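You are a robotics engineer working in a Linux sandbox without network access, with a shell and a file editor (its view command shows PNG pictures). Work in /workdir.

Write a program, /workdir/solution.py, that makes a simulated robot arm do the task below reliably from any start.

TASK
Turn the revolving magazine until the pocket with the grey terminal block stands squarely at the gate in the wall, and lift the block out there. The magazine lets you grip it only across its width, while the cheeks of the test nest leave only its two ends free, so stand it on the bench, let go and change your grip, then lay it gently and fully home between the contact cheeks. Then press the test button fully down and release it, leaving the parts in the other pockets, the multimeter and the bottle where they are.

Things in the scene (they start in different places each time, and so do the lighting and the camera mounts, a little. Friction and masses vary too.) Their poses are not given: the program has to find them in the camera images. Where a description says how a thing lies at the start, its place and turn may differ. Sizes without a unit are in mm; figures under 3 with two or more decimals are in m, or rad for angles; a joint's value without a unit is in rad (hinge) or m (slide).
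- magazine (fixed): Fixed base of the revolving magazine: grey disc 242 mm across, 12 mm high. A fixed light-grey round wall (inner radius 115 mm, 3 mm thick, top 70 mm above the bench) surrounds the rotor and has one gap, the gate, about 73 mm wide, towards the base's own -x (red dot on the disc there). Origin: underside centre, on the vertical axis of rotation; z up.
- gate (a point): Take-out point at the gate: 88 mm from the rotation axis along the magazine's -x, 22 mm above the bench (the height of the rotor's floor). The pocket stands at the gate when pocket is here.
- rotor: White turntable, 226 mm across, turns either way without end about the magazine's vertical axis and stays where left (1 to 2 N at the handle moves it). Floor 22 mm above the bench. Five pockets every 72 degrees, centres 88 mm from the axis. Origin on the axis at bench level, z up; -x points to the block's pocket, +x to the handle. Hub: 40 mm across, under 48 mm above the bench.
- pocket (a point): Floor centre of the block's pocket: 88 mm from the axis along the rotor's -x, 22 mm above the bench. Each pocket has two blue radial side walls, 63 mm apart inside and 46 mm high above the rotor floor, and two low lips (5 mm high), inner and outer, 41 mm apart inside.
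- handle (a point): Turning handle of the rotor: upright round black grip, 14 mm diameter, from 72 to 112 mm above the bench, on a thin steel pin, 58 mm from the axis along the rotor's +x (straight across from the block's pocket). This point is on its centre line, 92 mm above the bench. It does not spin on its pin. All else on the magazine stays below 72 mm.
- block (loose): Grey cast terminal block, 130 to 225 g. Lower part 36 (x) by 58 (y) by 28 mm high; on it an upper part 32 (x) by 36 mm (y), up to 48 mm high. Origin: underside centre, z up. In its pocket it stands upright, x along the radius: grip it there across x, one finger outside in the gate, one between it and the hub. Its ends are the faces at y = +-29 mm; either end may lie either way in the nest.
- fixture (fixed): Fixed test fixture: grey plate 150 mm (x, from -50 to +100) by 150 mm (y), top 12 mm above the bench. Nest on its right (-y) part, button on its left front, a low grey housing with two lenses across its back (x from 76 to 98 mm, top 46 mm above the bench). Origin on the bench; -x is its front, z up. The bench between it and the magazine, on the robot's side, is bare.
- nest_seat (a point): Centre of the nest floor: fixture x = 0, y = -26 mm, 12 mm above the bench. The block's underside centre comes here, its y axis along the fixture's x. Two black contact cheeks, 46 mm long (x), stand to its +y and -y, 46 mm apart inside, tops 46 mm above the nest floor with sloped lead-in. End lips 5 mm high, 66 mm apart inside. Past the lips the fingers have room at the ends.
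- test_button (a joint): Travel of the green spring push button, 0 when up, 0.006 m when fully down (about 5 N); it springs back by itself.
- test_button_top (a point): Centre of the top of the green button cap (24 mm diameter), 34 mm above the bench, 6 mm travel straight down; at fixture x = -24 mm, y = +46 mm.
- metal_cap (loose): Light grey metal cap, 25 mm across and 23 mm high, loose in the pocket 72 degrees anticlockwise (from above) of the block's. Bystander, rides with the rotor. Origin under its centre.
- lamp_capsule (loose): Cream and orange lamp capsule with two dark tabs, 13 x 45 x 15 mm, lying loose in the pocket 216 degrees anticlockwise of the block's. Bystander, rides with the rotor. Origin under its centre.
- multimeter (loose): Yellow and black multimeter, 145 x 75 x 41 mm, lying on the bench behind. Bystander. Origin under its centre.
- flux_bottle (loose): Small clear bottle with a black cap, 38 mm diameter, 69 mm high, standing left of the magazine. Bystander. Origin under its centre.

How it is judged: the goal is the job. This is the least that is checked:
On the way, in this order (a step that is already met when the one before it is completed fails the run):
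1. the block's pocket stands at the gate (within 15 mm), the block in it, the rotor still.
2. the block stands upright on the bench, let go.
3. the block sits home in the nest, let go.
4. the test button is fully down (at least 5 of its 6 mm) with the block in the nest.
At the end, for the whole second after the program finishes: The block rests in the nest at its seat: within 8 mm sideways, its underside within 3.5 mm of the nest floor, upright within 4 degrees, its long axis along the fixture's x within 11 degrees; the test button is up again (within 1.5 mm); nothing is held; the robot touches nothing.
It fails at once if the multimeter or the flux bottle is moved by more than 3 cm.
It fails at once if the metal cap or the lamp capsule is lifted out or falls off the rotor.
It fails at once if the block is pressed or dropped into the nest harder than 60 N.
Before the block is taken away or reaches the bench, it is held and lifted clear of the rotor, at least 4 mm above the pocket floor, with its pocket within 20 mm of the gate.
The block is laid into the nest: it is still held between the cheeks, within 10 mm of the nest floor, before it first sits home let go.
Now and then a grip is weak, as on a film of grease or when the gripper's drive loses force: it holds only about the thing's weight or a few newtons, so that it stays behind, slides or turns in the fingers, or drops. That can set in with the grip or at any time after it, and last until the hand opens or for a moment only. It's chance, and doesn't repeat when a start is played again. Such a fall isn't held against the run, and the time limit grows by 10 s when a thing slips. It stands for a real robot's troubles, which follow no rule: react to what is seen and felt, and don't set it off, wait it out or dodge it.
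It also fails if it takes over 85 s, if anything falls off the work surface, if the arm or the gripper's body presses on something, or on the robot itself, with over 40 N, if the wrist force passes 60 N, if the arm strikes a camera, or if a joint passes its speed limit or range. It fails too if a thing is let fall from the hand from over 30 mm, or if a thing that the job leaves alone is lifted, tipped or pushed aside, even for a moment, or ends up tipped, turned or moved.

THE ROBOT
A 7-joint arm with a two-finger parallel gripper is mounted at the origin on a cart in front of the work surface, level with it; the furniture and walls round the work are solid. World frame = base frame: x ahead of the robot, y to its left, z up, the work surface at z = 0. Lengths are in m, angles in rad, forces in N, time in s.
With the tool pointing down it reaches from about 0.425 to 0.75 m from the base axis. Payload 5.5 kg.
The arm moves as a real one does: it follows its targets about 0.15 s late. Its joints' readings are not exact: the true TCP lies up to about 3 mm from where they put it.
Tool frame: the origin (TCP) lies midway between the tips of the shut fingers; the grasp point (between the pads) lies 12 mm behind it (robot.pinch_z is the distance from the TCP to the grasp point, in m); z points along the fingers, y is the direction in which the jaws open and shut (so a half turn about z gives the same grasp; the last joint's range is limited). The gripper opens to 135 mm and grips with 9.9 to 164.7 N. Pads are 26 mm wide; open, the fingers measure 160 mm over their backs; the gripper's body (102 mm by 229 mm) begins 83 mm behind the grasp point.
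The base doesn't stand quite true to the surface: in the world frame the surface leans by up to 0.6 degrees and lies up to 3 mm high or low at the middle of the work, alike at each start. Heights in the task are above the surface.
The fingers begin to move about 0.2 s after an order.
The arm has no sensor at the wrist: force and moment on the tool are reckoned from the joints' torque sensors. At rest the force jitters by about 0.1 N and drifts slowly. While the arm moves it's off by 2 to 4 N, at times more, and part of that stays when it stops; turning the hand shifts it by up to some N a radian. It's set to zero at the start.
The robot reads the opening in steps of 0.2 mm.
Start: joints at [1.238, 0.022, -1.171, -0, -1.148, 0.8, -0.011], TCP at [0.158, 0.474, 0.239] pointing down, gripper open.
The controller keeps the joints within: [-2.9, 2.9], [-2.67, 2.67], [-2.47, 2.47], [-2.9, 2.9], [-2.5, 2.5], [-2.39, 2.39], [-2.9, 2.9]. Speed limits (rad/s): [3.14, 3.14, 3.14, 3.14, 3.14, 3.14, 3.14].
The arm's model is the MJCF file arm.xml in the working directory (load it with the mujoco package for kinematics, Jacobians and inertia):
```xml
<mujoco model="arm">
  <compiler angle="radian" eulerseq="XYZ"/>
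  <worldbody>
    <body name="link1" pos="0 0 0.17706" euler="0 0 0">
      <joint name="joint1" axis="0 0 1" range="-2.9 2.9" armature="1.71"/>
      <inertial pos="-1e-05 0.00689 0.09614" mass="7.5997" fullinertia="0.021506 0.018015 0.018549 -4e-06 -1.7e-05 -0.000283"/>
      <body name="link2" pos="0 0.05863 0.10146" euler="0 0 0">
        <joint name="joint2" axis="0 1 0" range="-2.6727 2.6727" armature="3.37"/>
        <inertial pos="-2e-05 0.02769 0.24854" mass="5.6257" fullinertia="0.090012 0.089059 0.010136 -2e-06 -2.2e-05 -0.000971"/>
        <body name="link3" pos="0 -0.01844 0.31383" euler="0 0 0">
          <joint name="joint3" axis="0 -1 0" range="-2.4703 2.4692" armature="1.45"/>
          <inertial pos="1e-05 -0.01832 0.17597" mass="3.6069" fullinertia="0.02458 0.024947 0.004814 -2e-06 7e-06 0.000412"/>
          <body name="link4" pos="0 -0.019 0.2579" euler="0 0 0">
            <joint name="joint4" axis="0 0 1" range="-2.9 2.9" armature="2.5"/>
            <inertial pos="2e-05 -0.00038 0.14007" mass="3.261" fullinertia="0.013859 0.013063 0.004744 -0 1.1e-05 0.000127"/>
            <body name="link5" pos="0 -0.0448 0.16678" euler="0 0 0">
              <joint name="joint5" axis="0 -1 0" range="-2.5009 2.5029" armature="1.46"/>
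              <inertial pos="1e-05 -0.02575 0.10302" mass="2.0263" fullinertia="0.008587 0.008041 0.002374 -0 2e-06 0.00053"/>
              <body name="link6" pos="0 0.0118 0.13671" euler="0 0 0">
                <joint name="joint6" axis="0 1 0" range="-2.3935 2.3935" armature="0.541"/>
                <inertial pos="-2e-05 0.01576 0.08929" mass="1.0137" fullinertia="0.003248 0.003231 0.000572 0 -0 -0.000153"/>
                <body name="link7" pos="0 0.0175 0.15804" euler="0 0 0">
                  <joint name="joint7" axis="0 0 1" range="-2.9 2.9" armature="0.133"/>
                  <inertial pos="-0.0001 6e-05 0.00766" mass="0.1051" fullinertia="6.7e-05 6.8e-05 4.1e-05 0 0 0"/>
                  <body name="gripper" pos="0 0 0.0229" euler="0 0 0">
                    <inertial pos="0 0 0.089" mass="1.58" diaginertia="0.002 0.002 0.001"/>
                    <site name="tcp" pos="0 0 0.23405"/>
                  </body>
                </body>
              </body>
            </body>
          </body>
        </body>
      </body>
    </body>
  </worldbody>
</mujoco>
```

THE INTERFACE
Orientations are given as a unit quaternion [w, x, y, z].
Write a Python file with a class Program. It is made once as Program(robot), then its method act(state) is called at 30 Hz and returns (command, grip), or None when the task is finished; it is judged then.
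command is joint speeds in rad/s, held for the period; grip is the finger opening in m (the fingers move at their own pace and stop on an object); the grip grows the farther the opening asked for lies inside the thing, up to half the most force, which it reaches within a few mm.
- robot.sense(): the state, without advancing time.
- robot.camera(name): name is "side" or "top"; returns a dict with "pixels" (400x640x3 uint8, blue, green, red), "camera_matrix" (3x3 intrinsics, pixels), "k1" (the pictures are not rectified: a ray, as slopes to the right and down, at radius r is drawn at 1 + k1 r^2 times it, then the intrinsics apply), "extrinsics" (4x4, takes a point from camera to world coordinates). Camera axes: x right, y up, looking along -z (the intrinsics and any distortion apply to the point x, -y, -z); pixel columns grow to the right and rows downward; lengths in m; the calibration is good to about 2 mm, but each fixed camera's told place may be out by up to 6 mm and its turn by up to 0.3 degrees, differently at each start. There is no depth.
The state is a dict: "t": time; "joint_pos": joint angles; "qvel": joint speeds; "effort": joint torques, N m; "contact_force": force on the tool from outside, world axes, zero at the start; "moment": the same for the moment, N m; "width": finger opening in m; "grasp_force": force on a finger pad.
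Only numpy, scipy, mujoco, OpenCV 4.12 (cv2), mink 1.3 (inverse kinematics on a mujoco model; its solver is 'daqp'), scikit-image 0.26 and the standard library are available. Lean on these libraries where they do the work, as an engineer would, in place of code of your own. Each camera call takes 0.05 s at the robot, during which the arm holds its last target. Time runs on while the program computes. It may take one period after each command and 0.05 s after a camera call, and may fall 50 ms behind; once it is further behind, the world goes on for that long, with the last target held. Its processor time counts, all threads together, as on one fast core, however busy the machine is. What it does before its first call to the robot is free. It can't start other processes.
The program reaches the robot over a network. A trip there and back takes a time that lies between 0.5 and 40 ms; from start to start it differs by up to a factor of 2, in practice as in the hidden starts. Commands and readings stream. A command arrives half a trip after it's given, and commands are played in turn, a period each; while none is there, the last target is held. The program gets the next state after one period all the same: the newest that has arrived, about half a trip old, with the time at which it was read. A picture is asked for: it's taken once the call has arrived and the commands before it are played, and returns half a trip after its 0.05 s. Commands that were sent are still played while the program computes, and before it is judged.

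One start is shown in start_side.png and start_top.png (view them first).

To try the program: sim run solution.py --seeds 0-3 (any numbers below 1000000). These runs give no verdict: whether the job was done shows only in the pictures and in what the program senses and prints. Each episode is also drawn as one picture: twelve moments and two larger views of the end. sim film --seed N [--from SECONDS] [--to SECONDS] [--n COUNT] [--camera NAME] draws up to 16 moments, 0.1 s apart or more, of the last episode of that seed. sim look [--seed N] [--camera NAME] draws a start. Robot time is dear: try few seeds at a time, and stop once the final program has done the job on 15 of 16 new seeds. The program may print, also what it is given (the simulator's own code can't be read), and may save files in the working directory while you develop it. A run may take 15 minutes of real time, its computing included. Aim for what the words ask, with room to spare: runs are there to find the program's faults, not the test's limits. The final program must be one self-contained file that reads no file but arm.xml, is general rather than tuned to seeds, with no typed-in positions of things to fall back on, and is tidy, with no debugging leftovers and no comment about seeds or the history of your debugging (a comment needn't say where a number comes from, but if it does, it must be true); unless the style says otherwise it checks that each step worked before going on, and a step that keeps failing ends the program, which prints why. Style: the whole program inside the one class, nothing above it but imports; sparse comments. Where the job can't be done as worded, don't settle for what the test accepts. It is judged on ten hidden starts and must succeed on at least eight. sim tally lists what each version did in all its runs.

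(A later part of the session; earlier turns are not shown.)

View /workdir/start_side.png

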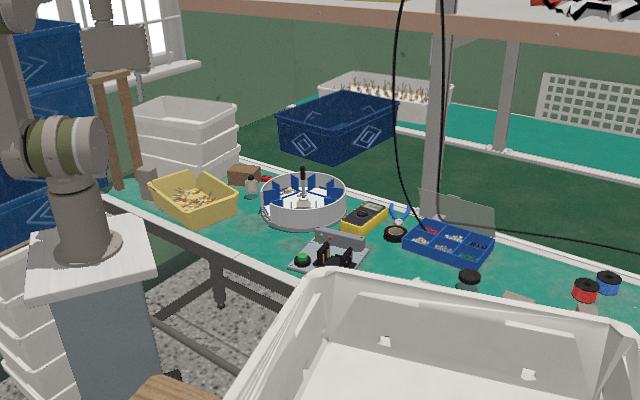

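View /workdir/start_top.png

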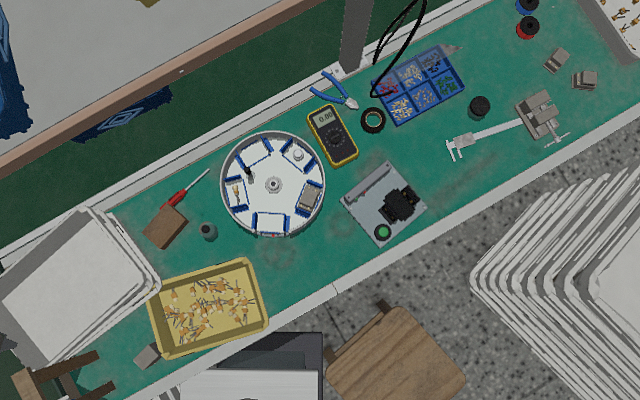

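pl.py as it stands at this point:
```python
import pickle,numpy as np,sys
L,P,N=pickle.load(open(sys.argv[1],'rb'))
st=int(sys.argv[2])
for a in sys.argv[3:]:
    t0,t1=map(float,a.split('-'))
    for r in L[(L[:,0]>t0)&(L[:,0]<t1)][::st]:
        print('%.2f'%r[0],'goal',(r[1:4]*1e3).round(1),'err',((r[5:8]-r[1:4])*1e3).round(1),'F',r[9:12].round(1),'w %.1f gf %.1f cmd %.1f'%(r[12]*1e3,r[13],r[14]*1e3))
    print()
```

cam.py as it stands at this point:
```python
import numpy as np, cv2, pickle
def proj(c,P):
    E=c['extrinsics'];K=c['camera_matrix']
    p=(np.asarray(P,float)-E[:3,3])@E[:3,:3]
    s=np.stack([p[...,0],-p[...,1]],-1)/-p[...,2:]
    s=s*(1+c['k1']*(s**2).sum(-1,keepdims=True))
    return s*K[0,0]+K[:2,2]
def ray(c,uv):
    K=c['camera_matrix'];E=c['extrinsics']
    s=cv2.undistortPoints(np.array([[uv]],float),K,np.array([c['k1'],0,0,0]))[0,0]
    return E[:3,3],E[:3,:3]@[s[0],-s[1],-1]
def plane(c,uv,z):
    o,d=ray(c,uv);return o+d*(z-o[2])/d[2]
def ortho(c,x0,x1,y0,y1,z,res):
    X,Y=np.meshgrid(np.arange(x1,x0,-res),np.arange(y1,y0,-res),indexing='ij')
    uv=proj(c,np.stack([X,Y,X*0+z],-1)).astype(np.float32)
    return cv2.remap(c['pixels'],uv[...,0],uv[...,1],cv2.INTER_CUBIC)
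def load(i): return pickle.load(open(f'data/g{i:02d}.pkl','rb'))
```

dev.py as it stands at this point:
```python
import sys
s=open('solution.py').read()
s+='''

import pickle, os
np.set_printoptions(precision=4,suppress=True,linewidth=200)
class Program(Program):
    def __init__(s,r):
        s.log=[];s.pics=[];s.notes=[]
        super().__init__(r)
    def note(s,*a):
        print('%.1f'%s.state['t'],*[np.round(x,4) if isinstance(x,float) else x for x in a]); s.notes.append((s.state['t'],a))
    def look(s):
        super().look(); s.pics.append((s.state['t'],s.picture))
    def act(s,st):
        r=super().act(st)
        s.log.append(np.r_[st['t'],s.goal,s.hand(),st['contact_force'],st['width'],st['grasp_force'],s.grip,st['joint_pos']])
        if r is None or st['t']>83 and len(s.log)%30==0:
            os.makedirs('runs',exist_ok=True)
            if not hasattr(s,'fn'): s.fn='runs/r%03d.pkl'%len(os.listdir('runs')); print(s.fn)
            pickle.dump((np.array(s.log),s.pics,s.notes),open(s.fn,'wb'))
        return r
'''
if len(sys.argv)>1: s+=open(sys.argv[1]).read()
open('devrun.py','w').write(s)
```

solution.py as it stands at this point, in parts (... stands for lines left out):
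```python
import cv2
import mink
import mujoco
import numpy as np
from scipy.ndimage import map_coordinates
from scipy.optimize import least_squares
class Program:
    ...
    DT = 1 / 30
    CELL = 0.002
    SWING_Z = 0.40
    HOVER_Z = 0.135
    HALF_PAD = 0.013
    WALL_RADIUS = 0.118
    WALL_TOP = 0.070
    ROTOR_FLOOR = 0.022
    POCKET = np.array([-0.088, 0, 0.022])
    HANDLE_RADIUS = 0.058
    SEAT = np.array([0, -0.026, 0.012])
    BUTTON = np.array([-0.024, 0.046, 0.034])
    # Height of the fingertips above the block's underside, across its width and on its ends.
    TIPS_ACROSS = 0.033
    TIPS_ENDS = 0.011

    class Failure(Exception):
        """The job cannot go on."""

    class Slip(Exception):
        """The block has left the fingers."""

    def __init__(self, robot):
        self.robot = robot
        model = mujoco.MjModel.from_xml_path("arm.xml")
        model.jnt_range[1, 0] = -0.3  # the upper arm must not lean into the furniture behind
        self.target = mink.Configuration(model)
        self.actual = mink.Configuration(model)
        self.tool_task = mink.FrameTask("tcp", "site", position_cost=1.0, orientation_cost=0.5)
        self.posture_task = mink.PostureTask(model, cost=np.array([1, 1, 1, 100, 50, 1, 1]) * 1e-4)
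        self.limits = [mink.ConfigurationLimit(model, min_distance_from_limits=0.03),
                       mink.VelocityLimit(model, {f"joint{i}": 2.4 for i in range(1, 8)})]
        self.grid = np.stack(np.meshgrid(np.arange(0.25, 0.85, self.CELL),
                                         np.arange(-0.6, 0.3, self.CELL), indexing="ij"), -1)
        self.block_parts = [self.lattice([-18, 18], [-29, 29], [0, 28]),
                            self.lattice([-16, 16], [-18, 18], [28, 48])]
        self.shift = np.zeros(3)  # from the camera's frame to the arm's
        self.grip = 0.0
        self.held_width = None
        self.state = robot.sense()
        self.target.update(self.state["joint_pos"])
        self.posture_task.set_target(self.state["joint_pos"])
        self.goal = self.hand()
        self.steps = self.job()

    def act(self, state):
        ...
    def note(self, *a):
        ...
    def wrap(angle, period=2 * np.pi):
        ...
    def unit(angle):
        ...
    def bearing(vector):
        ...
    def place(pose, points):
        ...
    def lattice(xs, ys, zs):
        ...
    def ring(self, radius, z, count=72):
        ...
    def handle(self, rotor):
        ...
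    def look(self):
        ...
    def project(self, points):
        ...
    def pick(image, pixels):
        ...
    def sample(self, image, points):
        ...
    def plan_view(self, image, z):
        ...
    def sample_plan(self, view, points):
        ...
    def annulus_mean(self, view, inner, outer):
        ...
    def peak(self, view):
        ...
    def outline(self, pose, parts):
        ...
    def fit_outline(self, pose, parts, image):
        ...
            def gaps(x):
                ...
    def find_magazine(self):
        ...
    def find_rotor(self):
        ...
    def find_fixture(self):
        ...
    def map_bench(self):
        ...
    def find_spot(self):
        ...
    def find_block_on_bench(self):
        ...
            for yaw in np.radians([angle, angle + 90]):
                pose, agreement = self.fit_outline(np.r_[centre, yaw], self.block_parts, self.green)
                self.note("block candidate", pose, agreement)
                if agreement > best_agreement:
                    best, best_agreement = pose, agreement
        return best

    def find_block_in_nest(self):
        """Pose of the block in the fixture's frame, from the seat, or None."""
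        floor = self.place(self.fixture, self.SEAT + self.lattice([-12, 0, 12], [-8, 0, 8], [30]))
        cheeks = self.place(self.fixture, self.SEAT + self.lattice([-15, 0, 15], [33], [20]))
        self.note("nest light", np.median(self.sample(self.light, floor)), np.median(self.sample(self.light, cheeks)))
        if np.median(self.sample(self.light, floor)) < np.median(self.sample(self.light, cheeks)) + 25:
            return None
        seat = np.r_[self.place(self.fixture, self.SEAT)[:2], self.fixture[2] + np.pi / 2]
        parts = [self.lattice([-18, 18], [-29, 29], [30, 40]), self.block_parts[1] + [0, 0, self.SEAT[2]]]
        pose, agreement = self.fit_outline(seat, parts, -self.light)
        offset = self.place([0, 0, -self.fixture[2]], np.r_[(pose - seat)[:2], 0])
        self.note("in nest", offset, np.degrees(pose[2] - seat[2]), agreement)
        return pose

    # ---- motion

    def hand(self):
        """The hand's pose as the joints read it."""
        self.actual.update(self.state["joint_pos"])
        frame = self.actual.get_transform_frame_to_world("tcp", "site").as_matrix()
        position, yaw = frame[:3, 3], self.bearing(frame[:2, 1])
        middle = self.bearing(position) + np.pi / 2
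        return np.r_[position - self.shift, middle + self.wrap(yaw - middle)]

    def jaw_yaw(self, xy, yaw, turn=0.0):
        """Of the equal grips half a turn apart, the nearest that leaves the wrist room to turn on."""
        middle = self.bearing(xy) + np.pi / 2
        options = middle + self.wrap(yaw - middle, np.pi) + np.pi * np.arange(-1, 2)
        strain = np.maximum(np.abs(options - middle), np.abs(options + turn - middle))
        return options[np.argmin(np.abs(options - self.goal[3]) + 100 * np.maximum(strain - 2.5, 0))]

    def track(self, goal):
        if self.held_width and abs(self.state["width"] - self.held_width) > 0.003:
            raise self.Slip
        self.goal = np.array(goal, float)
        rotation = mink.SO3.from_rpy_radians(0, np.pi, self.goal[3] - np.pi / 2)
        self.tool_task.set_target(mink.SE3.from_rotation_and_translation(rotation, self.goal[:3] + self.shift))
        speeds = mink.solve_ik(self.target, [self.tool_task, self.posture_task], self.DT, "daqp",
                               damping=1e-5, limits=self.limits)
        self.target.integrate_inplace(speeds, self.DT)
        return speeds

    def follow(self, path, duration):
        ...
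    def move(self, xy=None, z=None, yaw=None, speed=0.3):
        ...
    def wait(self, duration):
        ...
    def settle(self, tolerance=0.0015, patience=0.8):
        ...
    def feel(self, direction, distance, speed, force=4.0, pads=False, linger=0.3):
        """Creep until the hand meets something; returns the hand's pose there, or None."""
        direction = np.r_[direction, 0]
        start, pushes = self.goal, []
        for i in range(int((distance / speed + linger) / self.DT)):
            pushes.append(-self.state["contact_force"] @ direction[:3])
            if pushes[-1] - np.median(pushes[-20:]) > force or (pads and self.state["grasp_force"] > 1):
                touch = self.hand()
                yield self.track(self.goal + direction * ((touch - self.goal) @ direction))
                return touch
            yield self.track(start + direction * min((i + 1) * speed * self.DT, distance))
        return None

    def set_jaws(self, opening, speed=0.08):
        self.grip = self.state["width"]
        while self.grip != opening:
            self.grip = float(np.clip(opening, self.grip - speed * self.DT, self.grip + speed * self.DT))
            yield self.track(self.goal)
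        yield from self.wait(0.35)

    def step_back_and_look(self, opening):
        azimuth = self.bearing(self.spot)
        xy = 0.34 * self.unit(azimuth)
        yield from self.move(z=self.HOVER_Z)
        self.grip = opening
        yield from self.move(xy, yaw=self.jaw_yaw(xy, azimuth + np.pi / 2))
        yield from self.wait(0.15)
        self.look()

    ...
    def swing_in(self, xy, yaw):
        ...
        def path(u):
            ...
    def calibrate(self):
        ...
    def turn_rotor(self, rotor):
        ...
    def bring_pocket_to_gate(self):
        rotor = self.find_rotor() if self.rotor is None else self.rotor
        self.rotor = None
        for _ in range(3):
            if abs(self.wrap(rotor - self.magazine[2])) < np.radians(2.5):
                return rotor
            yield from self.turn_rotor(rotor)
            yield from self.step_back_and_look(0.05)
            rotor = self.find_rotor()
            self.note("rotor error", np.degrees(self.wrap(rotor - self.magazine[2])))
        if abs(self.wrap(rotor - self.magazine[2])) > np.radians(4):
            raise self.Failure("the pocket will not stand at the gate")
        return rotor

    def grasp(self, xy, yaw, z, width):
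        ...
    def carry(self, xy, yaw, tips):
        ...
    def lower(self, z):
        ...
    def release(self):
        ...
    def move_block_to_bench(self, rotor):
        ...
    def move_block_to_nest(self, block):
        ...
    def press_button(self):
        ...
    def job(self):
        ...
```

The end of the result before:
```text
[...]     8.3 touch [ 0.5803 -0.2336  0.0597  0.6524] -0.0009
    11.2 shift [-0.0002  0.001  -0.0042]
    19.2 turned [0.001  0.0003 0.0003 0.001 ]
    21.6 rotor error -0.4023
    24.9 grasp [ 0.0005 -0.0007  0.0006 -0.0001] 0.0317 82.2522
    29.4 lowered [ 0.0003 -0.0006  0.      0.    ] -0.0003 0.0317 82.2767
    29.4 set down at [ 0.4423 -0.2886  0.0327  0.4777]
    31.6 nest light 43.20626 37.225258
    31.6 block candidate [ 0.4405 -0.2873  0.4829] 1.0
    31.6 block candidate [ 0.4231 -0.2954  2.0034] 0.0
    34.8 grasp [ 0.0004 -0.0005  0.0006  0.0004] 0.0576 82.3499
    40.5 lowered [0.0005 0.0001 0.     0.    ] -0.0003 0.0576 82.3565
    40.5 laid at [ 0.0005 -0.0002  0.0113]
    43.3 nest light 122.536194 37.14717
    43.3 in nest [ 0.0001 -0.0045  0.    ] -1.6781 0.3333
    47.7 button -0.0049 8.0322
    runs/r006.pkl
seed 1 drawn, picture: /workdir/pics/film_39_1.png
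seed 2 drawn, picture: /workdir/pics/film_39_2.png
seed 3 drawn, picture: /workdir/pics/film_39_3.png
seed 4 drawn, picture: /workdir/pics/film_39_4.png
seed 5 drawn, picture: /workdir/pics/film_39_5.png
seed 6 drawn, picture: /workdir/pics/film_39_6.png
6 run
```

```bash
cd /workdir; python pl.py runs/r003.pkl 1 32.7-33.9; cat > off.py <<'E'
import pickle,cv2,numpy as np,solution
from cam import load
np.set_printoptions(precision=4,suppress=True,linewidth=200)
class R:
    def sense(s): return load(0)['state']
    def camera(s,n): return s.c
def setup(i):
    L,P,N=pickle.load(open('runs/r%03d.pkl'%i,'rb'))
    r=R();p=solution.Program(r);r.c=P[0][1];p.look();p.magazine,p.fixture=p.find_magazine(),p.find_fixture();p.map_bench()
    return p,r,L,P,N
def crop(p,pt,pts=(),S=8,h=28):
    u,v=p.project(np.array(pt,float)).astype(int);im=cv2.resize(p.picture['pixels'][v-h:v+h,u-h:u+h],None,fx=S,fy=S,interpolation=cv2.INTER_CUBIC)
    for P,c in pts:
        for q in p.project(P): cv2.circle(im,tuple(((q-[u-h,v-h]+.5)*S-.5).round().astype(int)),2,c,-1)
    return im
def sheet(ims,n,f='pics/a.png'):
    ims=ims+[ims[0]*0]*(-len(ims)%n);cv2.imwrite(f,np.vstack([np.hstack(ims[i:i+n]) for i in range(0,len(ims),n)]))
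E
python - <<'E'
from off import *
ims=[]
for i in range(7):
    p,r,L,P,N=setup(i);r.c=P[-1][1];p.look();seat=np.r_[p.place(p.fixture,p.SEAT)[:2],p.fixture[2]+np.pi/2]
    ims.append(crop(p,[*seat[:2],.04],[(p.place(seat,p.lattice([-18,18],[-29,29],[40])),(0,0,255)),(p.place(seat,p.lattice([-16,16],[-18,18],[60])),(0,255,0)),(p.place(seat,p.lattice([-23,23],[-23,23],[58])),(255,255,0))]))
sheet(ims,4)
E
```

View /workdir/pics/a.png

```text
32.73 goal [ 433.2 -263.2   11. ] err [ 0.9 -0.2  0.6] F [ 0.5 -1.6 -2.9] w 64.3 gf 0.0 cmd 52.0
32.76 goal [ 433.2 -263.2   11. ] err [ 0.9 -0.2  0.6] F [ 0.5 -1.6 -2.9] w 62.6 gf 0.0 cmd 52.0
32.79 goal [ 433.2 -263.2   11. ] err [ 0.8 -0.2  0.6] F [ 0.5 -1.6 -2.8] w 61.0 gf 0.0 cmd 52.0
32.83 goal [ 433.2 -263.2   11. ] err [ 0.8 -0.2  0.6] F [ 0.5 -1.7 -2.8] w 59.3 gf 0.0 cmd 52.0
32.86 goal [ 433.2 -263.2   11. ] err [ 0.8 -0.3  0.6] F [ 1.  -0.6 -1.9] w 57.9 gf 40.2 cmd 52.0
32.89 goal [ 433.2 -263.2   11. ] err [ 0.7 -0.5  0.6] F [ 1.  -1.3 -2.9] w 57.6 gf 82.4 cmd 52.0
32.92 goal [ 433.2 -263.2   11. ] err [ 0.6 -0.6  0.6] F [ 1.  -1.2 -2.7] w 57.6 gf 82.3 cmd 52.0
32.96 goal [ 433.2 -263.2   11. ] err [ 0.6 -0.7  0.6] F [ 1.1 -0.9 -2.6] w 57.6 gf 82.4 cmd 52.0
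32.99 goal [ 433.2 -263.2   11. ] err [ 0.6 -0.7  0.6] F [ 1.1 -0.9 -2.7] w 57.6 gf 82.4 cmd 52.0
33.02 goal [ 433.2 -263.2   11. ] err [ 0.6 -0.7  0.6] F [ 1.1 -1.  -2.6] w 57.7 gf 46.2 cmd 52.0
33.06 goal [ 433.2 -263.2   11. ] err [ 0.6 -0.7  0.6] F [ 0.8 -1.5 -2.8] w 57.9 gf 15.8 cmd 52.0
33.09 goal [ 433.2 -263.2   11. ] err [ 0.6 -0.7  0.5] F [ 0.8 -1.6 -2.7] w 57.9 gf 10.8 cmd 52.0
33.12 goal [ 433.2 -263.2   11.3] err [ 0.6 -0.7  0.3] F [ 0.7 -1.6 -2.7] w 58.0 gf 9.9 cmd 52.0
33.16 goal [ 433.2 -263.2   12. ] err [ 0.6 -0.7 -0.4] F [ 0.9 -1.7 -2.8] w 58.0 gf 9.6 cmd 52.0
33.19 goal [ 433.2 -263.2   13.2] err [ 0.6 -0.7 -1.6] F [ 0.7 -1.7 -2.8] w 58.0 gf 9.6 cmd 52.0
33.23 goal [ 433.2 -263.2   14.9] err [ 0.6 -0.7 -3.4] F [ 0.8 -1.6 -2.7] w 58.0 gf 9.6 cmd 52.0
33.26 goal [ 433.2 -263.2   17.4] err [ 0.6 -0.7 -5.8] F [ 0.7 -1.7 -2.7] w 58.0 gf 9.6 cmd 52.0
33.29 goal [ 433.2 -263.2   20.4] err [ 0.6 -0.7 -8.9] F [ 0.8 -1.6 -2.8] w 58.0 gf 9.6 cmd 52.0
33.33 goal [ 433.2 -263.2   24.1] err [  0.6  -0.7 -12.5] F [ 0.8 -1.6 -2.8] w 58.0 gf 9.6 cmd 52.0
33.36 goal [ 433.2 -263.2   28.3] err [  0.6  -0.7 -16.8] F [ 0.8 -1.7 -2.7] w 58.0 gf 9.6 cmd 52.0
33.39 goal [ 433.2 -263.2   33. ] err [  0.5  -0.7 -21.4] F [ 3.  -2.9 -3.3] w 58.0 gf 9.6 cmd 52.0
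33.42 goal [ 433.2 -263.2   38.1] err [ -0.3  -0.2 -25.8] F [ 1.1 -2.6 -5.7] w 58.0 gf 9.6 cmd 52.0
33.46 goal [ 433.2 -263.2   43.4] err [ -1.1   0.3 -28.9] F [ 0.1 -1.5 -6.2] w 57.9 gf 9.6 cmd 52.0
33.49 goal [ 433.2 -263.2   48.8] err [ -1.4   0.5 -30.8] F [-0.8 -1.3 -6.3] w 57.9 gf 9.6 cmd 52.0
33.52 goal [ 433.2 -263.2   54.2] err [ -1.3   0.4 -31.7] F [ 0.5 -1.8 -5.8] w 57.9 gf 9.6 cmd 52.0
33.56 goal [ 433.2 -263.2   59.5] err [ -1.2   0.4 -31.9] F [ 0.2 -2.3 -4.8] w 57.6 gf 9.3 cmd 52.0
33.59 goal [ 433.2 -263.2   59.5] err [ -0.9   0.2 -26.4] F [ 0.1 -2.2 -4. ] w 54.9 gf 0.0 cmd 57.6
33.62 goal [ 433.2 -263.2   59.5] err [ -0.6  -0.  -20.5] F [-0.1 -1.4 -4.2] w 53.4 gf 0.0 cmd 60.2
33.66 goal [ 433.2 -263.2   59.5] err [ -0.1  -0.3 -14.9] F [-0.5 -0.9 -2.1] w 52.7 gf 0.0 cmd 62.9
33.69 goal [ 433.2 -263.2   59.5] err [  0.2  -0.5 -10.1] F [-1.1 -0.3 -2.1] w 52.4 gf 0.0 cmd 65.6
33.73 goal [ 433.2 -263.2   59.5] err [ 0.3 -0.6 -6.5] F [ 0.1 -0.7 -2.4] w 52.1 gf 0.0 cmd 68.2
33.76 goal [ 433.2 -263.2   59.5] err [ 0.3 -0.6 -4.1] F [-0.  -1.6 -2.7] w 52.1 gf 0.0 cmd 70.9
33.79 goal [ 433.2 -263.2   59.5] err [ 0.2 -0.5 -2.6] F [ 0.3 -1.4 -3.4] w 52.1 gf 0.0 cmd 70.9
33.83 goal [ 433.2 -263.2   59.5] err [ 0.  -0.4 -1.7] F [ 0.4 -1.3 -3.2] w 54.1 gf 0.0 cmd 70.9
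33.86 goal [ 433.2 -263.2   59.5] err [-0.2 -0.3 -1.1] F [ 0.2 -1.  -3.6] w 57.1 gf 0.0 cmd 70.9
33.89 goal [ 433.2 -263.2   59.5] err [-0.3 -0.2 -0.7] F [ 0.  -1.1 -3.5] w 59.9 gf 0.0 cmd 70.9
```

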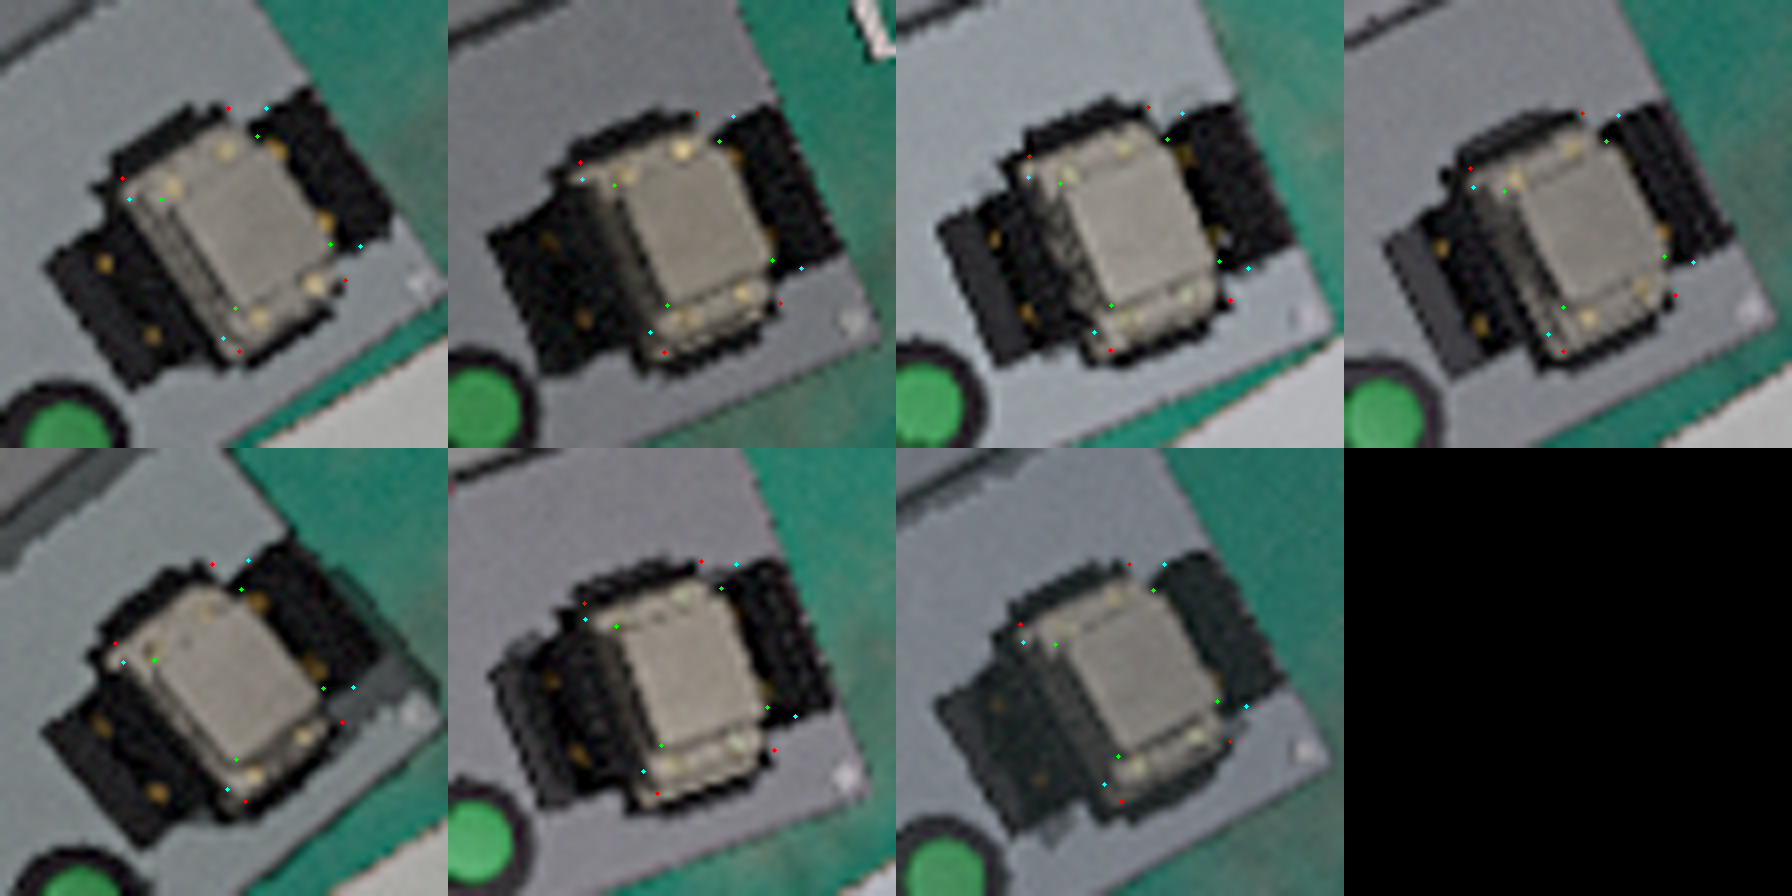

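```bash
cd /workdir; python - <<'E'
from off import *
r=R()
for i in range(30):
    r.c=load(i)['top'][0];p=solution.Program(r);p.look();p.magazine=p.find_magazine();a=p.find_rotor()
    pts=p.POCKET+p.lattice(np.arange(-10,11,4),np.arange(-14,15,4),[40])
    w=[np.median(p.sample(p.warm,p.place([*p.magazine[:2],a+k*2*np.pi/5],pts))) for k in range(5)]
    print(i,(np.array(w)-np.median(w[1:])).round(3))
for i in range(7):
    p,r,L,P,N=setup(i);r.c=P[-1][1];p.look()
    xs=np.arange(15,42,.25)
    pr=p.sample(p.light,p.place(p.fixture,p.SEAT+p.lattice(xs,np.arange(-10,11,2),[28]))).reshape(len(xs),-1).mean(1)
    f=pr[:-12]-pr[12:];print(i,xs[f.argmax()+6]-29,f.max(),pr[::6].round())
E
```

```text
0 [ 0.069 -0.002 -0.     0.     0.   ]
1 [ 0.071 -0.026  0.001  0.011 -0.001]
2 [ 0.074 -0.018  0.     0.01  -0.   ]
3 [ 0.059 -0.024  0.002 -0.     0.   ]
4 [ 0.152 -0.     0.     0.016 -0.001]
5 [ 0.103  0.001 -0.001  0.002 -0.002]
6 [ 0.07  -0.    -0.     0.004  0.   ]
7 [ 0.092 -0.003 -0.001  0.001  0.001]
8 [ 0.096 -0.001 -0.001  0.001  0.001]
9 [ 0.189  0.001 -0.002  0.006 -0.001]
10 [ 0.048 -0.033 -0.001  0.001  0.002]
11 [ 0.058 -0.035  0.002  0.006 -0.002]
12 [ 0.077 -0.001  0.     0.006 -0.   ]
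13 [ 0.051 -0.023  0.01   0.007 -0.007]
14 [ 0.061 -0.029 -0.001  0.002  0.001]
15 [ 0.093 -0.002  0.001  0.001 -0.001]
16 [ 0.088  0.001 -0.001  0.002 -0.002]
17 [ 0.1   -0.    -0.002  0.009  0.   ]
18 [ 0.071 -0.023 -0.     0.003  0.   ]
19 [ 0.097  0.01  -0.004  0.    -0.   ]
20 [ 0.074 -0.013 -0.002  0.007  0.002]
21 [ 0.073 -0.006  0.     0.001 -0.   ]
22 [ 0.05  -0.042 -0.     0.004  0.   ]
23 [ 0.123  0.002 -0.002  0.004 -0.002]
24 [ 0.088  0.    -0.001  0.001 -0.   ]
25 [ 0.061 -0.028  0.003  0.004 -0.003]
26 [ 0.062 -0.     0.     0.005 -0.001]
27 [ 0.078 -0.001  0.001  0.003 -0.014]
28 [ 0.045  0.001  0.003 -0.001 -0.005]
29 [ 0.083  0.003  0.003 -0.005 -0.003]
0 -1.75 68.106094 [122. 125. 132. 135. 133. 129. 124. 108.  75.  40.  28.  27.  28.  39.  77. 115. 131. 132.]
1 -2.25 66.01444 [119. 117. 118. 128. 132. 130. 122.  99.  64.  35.  21.  23.  30.  59.  98. 115. 116. 115.]
2 -1.75 73.85971 [142. 135. 131. 134. 143. 143. 137. 115.  81.  42.  23.  25.  30.  54. 104. 141. 154. 153.]
3 -2.5 55.374733 [120. 112. 116. 125. 134. 130. 116.  93.  64.  39.  26.  32.  47.  59.  85. 116. 129. 130.]
4 -1.25 72.57373 [132. 128. 128. 128. 129. 128. 130. 121.  93.  54.  26.  18.  20.  31.  66. 108. 128. 132.]
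5 -4.0 73.32196 [136. 126. 121. 128. 138. 133. 106.  67.  35.  19.  26.  41.  53.  87. 117. 128. 129. 127.]
6 -1.5 57.155525 [122. 119. 112. 114. 123. 127. 125. 114.  90.  59.  39.  36.  41.  63. 101. 124. 130. 129.]
```

```bash
cd /workdir; python - <<'E'
s=open('solution.py').read()
s=s.replace("        self.shift = np.zeros(3)  # from the camera's frame to the arm's\n","        self.gain, self.offset, self.level = 1 + 0j, 0j, 0.0  # from the camera's frame to the arm's\n")
s=s.replace('''        return np.r_[position - self.shift, middle + self.wrap(yaw - middle)]
''','''        return self.from_arm([*position, middle + self.wrap(yaw - middle)])

    def to_arm(self, pose):
        xy = complex(*pose[:2]) * self.gain + self.offset
        return np.array([xy.real, xy.imag, pose[2] + self.level, pose[3] + np.angle(self.gain)])

    def from_arm(self, pose):
        xy = (complex(*pose[:2]) - self.offset) / self.gain
        return np.array([xy.real, xy.imag, pose[2] - self.level, pose[3] - np.angle(self.gain)])
''')
s=s.replace('''        rotation = mink.SO3.from_rpy_radians(0, np.pi, self.goal[3] - np.pi / 2)
        self.tool_task.set_target(mink.SE3.from_rotation_and_translation(rotation, self.goal[:3] + self.shift))
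''','''        pose = self.to_arm(self.goal)
        rotation = mink.SO3.from_rpy_radians(0, np.pi, pose[3] - np.pi / 2)
        self.tool_task.set_target(mink.SE3.from_rotation_and_translation(rotation, pose[:3]))
''')
s=s.replace('self.state["grasp_force"] > 1)','self.state["grasp_force"] > 0.4)')
a=s.index("    def find_block_in_nest");b=s.index("    # ---- motion")
s=s[:a]+'''    def block_in_pocket(self, rotor):
        """The block is a warmer grey than the floors of the other pockets."""
        top = self.POCKET + self.lattice(np.arange(-10, 11, 4), np.arange(-14, 15, 4), [40])
        warm = [np.median(self.sample(self.warm, self.place([*self.magazine[:2], rotor + a], top)))
                for a in np.arange(5) * 2 * np.pi / 5]
        self.note("warm", warm[0] - np.median(warm[1:]))
        return warm[0] - np.median(warm[1:]) > 0.027

    def find_block_in_nest(self):
        """How far the block lies from the seat along the nest, or None if the nest is empty."""
        def light(xs, ys, z):
            return self.sample(self.light, self.place(self.fixture, self.SEAT + self.lattice(xs, ys, [z])))

        middle, cheek = light([-12, 0, 12], [-8, 0, 8], 30), light([-15, 0, 15], [33], 20)
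        if np.median(middle) < np.median(cheek) + 30:
            return None
        # The end turned away from the camera stands out sharply against the black lip.
        eye = self.picture["extrinsics"][:2, 3]
        side = np.sign((self.fixture[:2] - eye) @ self.unit(self.fixture[2]))
        xs = np.arange(15, 42, 0.25)
        profile = light(side * xs, np.arange(-10, 11, 2), 28).reshape(len(xs), -1).mean(1)
        return side * (xs[6 + (profile[:-12] - profile[12:]).argmax()] - 29) / 1000

'''+s[b:]
a=s.index("    def step_back_and_look")
s=s[:a]+'''    def rise(self):
        yield from self.move(z=self.HOVER_Z, speed=0.2)

    def step_back_and_look(self):
        azimuth = self.bearing(self.magazine[:2] + self.fixture[:2])
        xy = 0.33 * self.unit(azimuth)
        yield from self.rise()
        yield from self.move(xy, yaw=self.jaw_yaw(xy, azimuth + np.pi / 2))
        yield from self.wait(0.15)
        self.look()

    # ---- calibration

    def swing_in(self, xy, yaw):
        """From the start, high over the things stacked on the bench."""
        yield from self.move(z=self.SWING_Z)
        start = np.array([np.hypot(*self.goal[:2]), self.bearing(self.goal), self.goal[3]])
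        end = np.array([np.hypot(*xy), self.bearing(xy), yaw])

        def path(u):
            radius, azimuth, jaws = start + u * (end - start)
            return np.r_[radius * self.unit(azimuth), self.SWING_Z - 0.15 * u ** 6, jaws]

        yield from self.follow(path, abs(end[1] - start[1]) / 0.9 + 0.2)

    def probe(self, direction, distance, speed, what):
        yield from self.wait(0.1)
        touch = yield from self.feel(direction, distance, speed, force=6, pads=True)
        if touch is None:
            raise self.Failure(f"{what} was not felt where the camera shows it")
        return touch

    def touch_magazine(self):
        """Touch the wall from two sides and from above: gives the camera's offset and the bench's level."""
        centre, reach = self.magazine[:2], self.WALL_RADIUS + self.HALF_PAD
        angles = self.magazine[2] + np.pi + np.radians([35, 120])
        sides = self.unit(angles)
        xy, z = centre + (reach + 0.02) * sides[0], self.WALL_TOP - 0.013
        yaw = self.jaw_yaw(xy, angles[0] + np.pi / 2, angles[1] - angles[0], self.bearing(xy) + 1)
        yield from self.swing_in(xy, yaw)
        yield from self.move(z=z, speed=0.2)
        first = yield from self.probe([*-sides[0], 0], 0.04, 0.022, "the magazine's wall")
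        yield from self.move(xy)
        yield from self.follow(lambda u: self.orbit(reach + 0.02, angles[0], z, yaw, u * (angles[1] - angles[0])), 1.5)
        second = yield from self.probe([*-sides[1], 0], 0.04, 0.022, "the magazine's wall")
        error = np.linalg.solve(sides, (([first[:2], second[:2]] - centre) * sides).sum(1) - reach)
        yield from self.move(second[:2] + 0.005 * sides[1])
        yield from self.move(z=self.WALL_TOP + 0.008)
        yield from self.move(centre + error + (self.WALL_RADIUS + 0.006) * sides[1])
        top = yield from self.probe([0, 0, -1], 0.018, 0.01, "the top of the magazine's wall")
        self.offset, self.level = complex(*error), top[2] - self.WALL_TOP
        self.goal = self.from_arm(self.goal)
        self.note("shift", error, self.level)

    def touch_nest(self):
        """Touch a cheek's end and inner face with one finger: gives the camera's turn and scale."""
        self.grip, z = 0.06, 0.044
        along, across = self.unit(self.fixture[2]), self.unit(self.fixture[2] + np.pi / 2)
        seat = self.place(self.fixture, self.SEAT)[:2]
        # Where the hand is when that finger meets the cheek's end, and its inner face.
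        end = seat - (0.023 + self.HALF_PAD) * along + (0.023 + self.grip / 2) * across
        face = seat + (0.023 + self.grip / 2) * across
        start = end - 0.011 * along + 0.009 * across
        yield from self.move(z=0.1, speed=0.15)
        yield from self.move(start, yaw=self.jaw_yaw(start, self.fixture[2] + np.pi / 2))
        yield from self.move(z=z, speed=0.15)
        first = yield from self.probe([*along, 0], 0.022, 0.016, "the end of the nest's cheek")
        yield from self.move(first[:2] - 0.004 * along)
        yield from self.move(first[:2] - 0.004 * along - 0.02 * across)
        yield from self.move(face - 0.011 * across)
        second = yield from self.probe([*across, 0], 0.022, 0.016, "the face of the nest's cheek")
        yield from self.move(second[:2] - 0.005 * across)
        error = along * ((first[:2] - end) @ along) + across * ((second[:2] - face) @ across)
        self.note("nest error", error @ along, error @ across)
        goal, pivot = self.to_arm(self.goal), complex(*self.magazine[:2])
        self.gain = 1 + complex(*error) / (complex(*seat) - pivot)
        self.offset += (1 - self.gain) * pivot
        self.goal = self.from_arm(goal)

    # ---- the job

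    def orbit(self, radius, angle, z, yaw, turn):
        """The hand's pose after going round the magazine's axis by a turn."""
        return np.r_[self.magazine[:2] + radius * self.unit(angle + turn), z, yaw + turn]

    def turn_rotor(self, rotor):
        """Lead the handle round between jaws that stay just clear of it, since it does not spin."""
        z, play = 0.086, 0.001
        turn = self.wrap(self.magazine[2] - rotor)
        yaw = self.jaw_yaw(self.magazine, rotor + np.pi / 2, turn)
        yield from self.rise()
        self.grip = 0.04
        yield from self.move(self.handle(rotor), yaw=yaw)
        yield from self.move(z=z, speed=0.12)
        yield from self.set_jaws(0.014 + 2 * play)
        turn += np.sign(turn) * play / self.HANDLE_RADIUS
        yield from self.follow(lambda u: self.orbit(self.HANDLE_RADIUS, rotor, z, yaw, u * turn),
                               abs(turn) / 0.9 + 0.6)
        yield from self.settle(patience=0.3)
        yield from self.set_jaws(0.036)

    def bring_pocket_to_gate(self, rotor):
        for tolerance in np.radians([0, 2.5, 2.5]):
            if abs(self.wrap(rotor - self.magazine[2])) < max(tolerance, np.radians(2)):
                return rotor
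            yield from self.turn_rotor(rotor)
            yield from self.step_back_and_look()
            rotor = self.find_rotor()
            self.note("rotor error", np.degrees(self.wrap(rotor - self.magazine[2])))
        if abs(self.wrap(rotor - self.magazine[2])) > np.radians(4):
            raise self.Failure("the pocket will not stand at the gate")
        return rotor

    def grasp(self, xy, yaw, floor, tips, width):
        self.grip = width + 0.018
        yield from self.move(xy, yaw=yaw)
        yield from self.move(z=floor + 0.06, speed=0.16)
        yield from self.wait(0.1)
        if (yield from self.feel([0, 0, -1], 0.06 - tips, 0.04, force=8, pads=True, linger=0)) is not None:
            raise self.Slip("the fingers met something on the way down")
        yield from self.settle()
        yield from self.set_jaws(width - 0.006, speed=0.05)
        self.held_width = width
        self.note("grasp", self.hand() - self.goal, self.state["width"], self.state["grasp_force"])

    def lift(self, z):
        """Lift the block straight up; if the grip goes weak meanwhile, put it back."""
        start = self.goal[2]
        for speeds in self.move(z=z, speed=0.13):
            yield speeds
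            if self.state["grasp_force"] < self.FIRM_GRIP:
                yield from self.move(z=self.hand()[2])
                yield from self.lower(start)
                raise self.Slip("the grip is weak")

    def carry(self, xy, yaw, tips):
        """Take the block over what lies on the way, with room for it to slide down in the fingers."""
        way = np.linspace(self.goal[:2], xy, 30)
        top = 0.058
        if np.hypot(*(way - self.magazine[:2]).T).min() < self.WALL_RADIUS + 0.035:
            top = self.WALL_TOP
        if np.hypot(*(way - self.handle(self.magazine[2])).T).min() < 0.065:
            top = 0.112
        yield from self.lift(top + 0.017 + tips)
        yield from self.move(xy, yaw=yaw, speed=0.2)

    def lower(self, z):
        """Lower the block until it is felt to stand; returns how far above z that was."""
        touch = yield from self.feel([0, 0, -1], max(self.goal[2] - z - 0.012, 0), 0.03, force=7, linger=0)
        if touch is None:
            touch = yield from self.feel([0, 0, -1], self.goal[2] - z + 0.005, 0.011)
        self.note("lowered", touch is not None, self.hand()[2] - z, self.state["width"], self.state["grasp_force"])
        return self.hand()[2] - z

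    def release(self):
        opening = (self.held_width or self.state["width"] - 0.016) + 0.016
        self.held_width = None
        yield from self.set_jaws(opening)

    def set_down(self, xy, yaw, tips):
        yield from self.carry(xy, yaw, tips)
        yield from self.move(z=tips + 0.025, speed=0.15)
        yield from self.wait(0.1)
        yield from self.lower(tips)
        self.note("set down at", self.hand())
        yield from self.release()

    def move_block_to_bench(self, rotor):
        pocket = self.place([*self.magazine[:2], rotor], self.POCKET)
        turn = self.wrap(self.spot[2] - rotor, np.pi)
        yaw = self.jaw_yaw(pocket, rotor, turn)
        yield from self.grasp(pocket[:2], yaw, self.ROTOR_FLOOR, self.TIPS_ACROSS, 0.032)
        yield from self.set_down(self.spot[:2], yaw + turn, self.TIPS_ACROSS)

    def move_block_to_nest(self, block):
        seat = self.place(self.fixture, self.SEAT)
        turn = self.wrap(self.fixture[2] - block[2] - np.pi / 2, np.pi)
        yaw = self.jaw_yaw(block, block[2] + np.pi / 2, turn)
        yield from self.grasp(block[:2], yaw, 0, self.TIPS_ENDS, 0.058)
        tips = self.hand()[2]
        yield from self.carry(seat[:2], yaw + turn, tips)
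        yield from self.wait(0.2)
        gap = yield from self.lower(seat[2] + tips)
        if gap > 0.02:
            yield from self.set_down(block[:2], yaw, tips)
            raise self.Slip("the block caught on the cheeks")
        self.note("laid at", self.place([0, 0, -self.fixture[2]], self.hand()[:3] - seat))
        yield from self.release()
        return gap

    def reseat_block(self, offset):
        """Lift the block a little inside the nest and lay it on the seat."""
        seat = self.place(self.fixture, self.SEAT)
        xy = seat[:2] + offset * self.unit(self.fixture[2])
        yield from self.grasp(xy, self.jaw_yaw(xy, self.fixture[2]), seat[2], self.TIPS_ENDS + 0.002, 0.058)
        z = self.hand()[2]
        yield from self.lift(z + 0.012)
        yield from self.move(seat[:2])
        yield from self.settle()
        gap = yield from self.lower(z - 0.003)
        yield from self.release()
        return gap - 0.003

    def bring_block_home(self):
        """Look where the block is and take it one step further, until it has been laid on its seat."""
        rotor, gap = self.find_rotor(), None
        for _ in range(8):
            offset = self.find_block_in_nest()
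            self.note("in nest", offset, gap)
            if offset is not None and gap is not None and abs(offset) < (0.0045 if gap < 0.002 else 0.0025):
                return
            gap = None
            try:
                if offset is not None:
                    gap = yield from self.reseat_block(offset)
                elif (block := self.find_block_on_bench()) is not None:
                    gap = yield from self.move_block_to_nest(block)
                elif self.block_in_pocket(rotor := self.find_rotor()):
                    yield from self.move_block_to_bench((yield from self.bring_pocket_to_gate(rotor)))
                else:
                    raise self.Failure("the block is not upright in its pocket, on the bench or in the nest")
            except self.Slip as slip:
                print(f"Trying again: {slip}")
                self.note("SLIP", self.hand(), self.state["width"])
                yield from self.release()
            yield from self.step_back_and_look()
        raise self.Failure("the block could not be laid in the nest")

    def press_button(self):
        top = self.place(self.fixture, self.BUTTON)
        self.grip = 0.0
        yield from self.move(top[:2], yaw=self.jaw_yaw(top, self.fixture[2] + np.pi / 2))
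        for _ in range(3):
            yield from self.move(z=top[2] + 0.007, speed=0.16)
            yield from self.settle()
            cap = yield from self.probe([0, 0, -1], 0.014, 0.008, "the test button")
            stop = yield from self.feel([0, 0, -1], 0.01, 0.008, force=9)
            yield from self.wait(0.3)
            self.note("button", cap[2] - top[2], cap[2] - self.hand()[2], self.state["grasp_force"])
            if stop is not None and cap[2] - self.hand()[2] > 0.005:
                return
        raise self.Failure("the test button does not go fully down")

    def job(self):
        try:
            self.look()
            self.magazine, self.fixture = self.find_magazine(), self.find_fixture()
            self.map_bench()
            self.spot = self.find_spot()
            yield from self.touch_magazine()
            yield from self.touch_nest()
            yield from self.bring_block_home()
            yield from self.press_button()
        except self.Failure as failure:
            print(f"Stopped: {failure}")
        yield from self.rise()
        yield from self.wait(0.3)
'''
s=s.replace("def jaw_yaw(self, xy, yaw, turn=0.0):","def jaw_yaw(self, xy, yaw, turn=0.0, near=None):").replace("np.abs(options - self.goal[3]) + 100","np.abs(options - near) + 100").replace("        strain = np.max","        near = self.goal[3] if near is None else near\n        strain = np.max")
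s=s.replace("raise self.Slip\n",'raise self.Slip("the block is not between the fingers")\n')
s=s.replace("    TIPS_ENDS = 0.011\n","    TIPS_ENDS = 0.011\n    FIRM_GRIP = 40\n")
s=s.replace("        rotor, gap = self.find_rotor(), None\n","        gap = None\n")
s=s.replace('''        for tolerance in np.radians([0, 2.5, 2.5]):
            if abs(self.wrap(rotor - self.magazine[2])) < max(tolerance, np.radians(2)):
                return rotor
''','''        tries = 0
        while abs(self.wrap(rotor - self.magazine[2])) > np.radians(2.5):
            if (tries := tries + 1) > 3:
                raise self.Failure("the pocket will not stand at the gate")
''').replace('''        if abs(self.wrap(rotor - self.magazine[2])) > np.radians(4):
            raise self.Failure("the pocket will not stand at the gate")
''','')
open('solution.py','w').write(s)
E
python dev.py; sim run devrun.py --seeds 5
```

```text
seed 5: ran (63.94 s, 0.12 s of it while the program computed)
  peaks (forces smoothed over 0.04 s; joint_speed as a share of its limit): {'wrist_N': 18.58, 'joint_speed': 0.75}
  printed:
    0.0 spot [ 0.53  -0.228] 0.0 0.04057152 0.02212564 0.3518
    11.1 shift [ 0.0013 -0.0005] -0.0036
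    17.0 nest error 0.0023 -0.0023
    17.0 in nest None None
    17.0 warm 0.15153612
    25.1 rotor error 0.0509
    28.6 grasp [ 0.001  -0.0001  0.0006  0.0001] 0.0317 82.3456
    33.0 lowered True -0.0001 0.0317 82.3533
    33.0 set down at [ 0.5309 -0.2284  0.0329  0.0706]
    35.6 in nest None None
    35.6 block candidate [ 0.5305 -0.226   0.0831] 0.9524
    35.6 block candidate [ 0.5139 -0.2241  1.3977] 0.0377
    39.9 grasp [ 0.0008 -0.0003  0.0006 -0.    ] 0.0579 37.7542
    41.0 lowered False -0.0044 0.0579 35.9845
    Trying again: the grip is weak
    41.0 SLIP [ 0.5309 -0.2261  0.0076  1.6539] 0.0579
    43.8 in nest None None
    43.8 block candidate [ 0.5302 -0.2255  0.0908] 1.0
    43.8 block candidate [ 0.5114 -0.2271  1.6587] 0.0
    48.0 grasp [ 0.0004 -0.0007  0.0006  0.0003] 0.0576 82.3131
    53.4 lowered True -0.001 0.0576 82.3252
    53.4 laid at [-0.0001 -0.0006  0.0116]
    56.5 in nest -0.002 -0.001
    61.5 button 0.0007 0.0062 7.6417
    runs/r007.pkl
seed 5 drawn, picture: /workdir/pics/film_40_5.png
1 run
```

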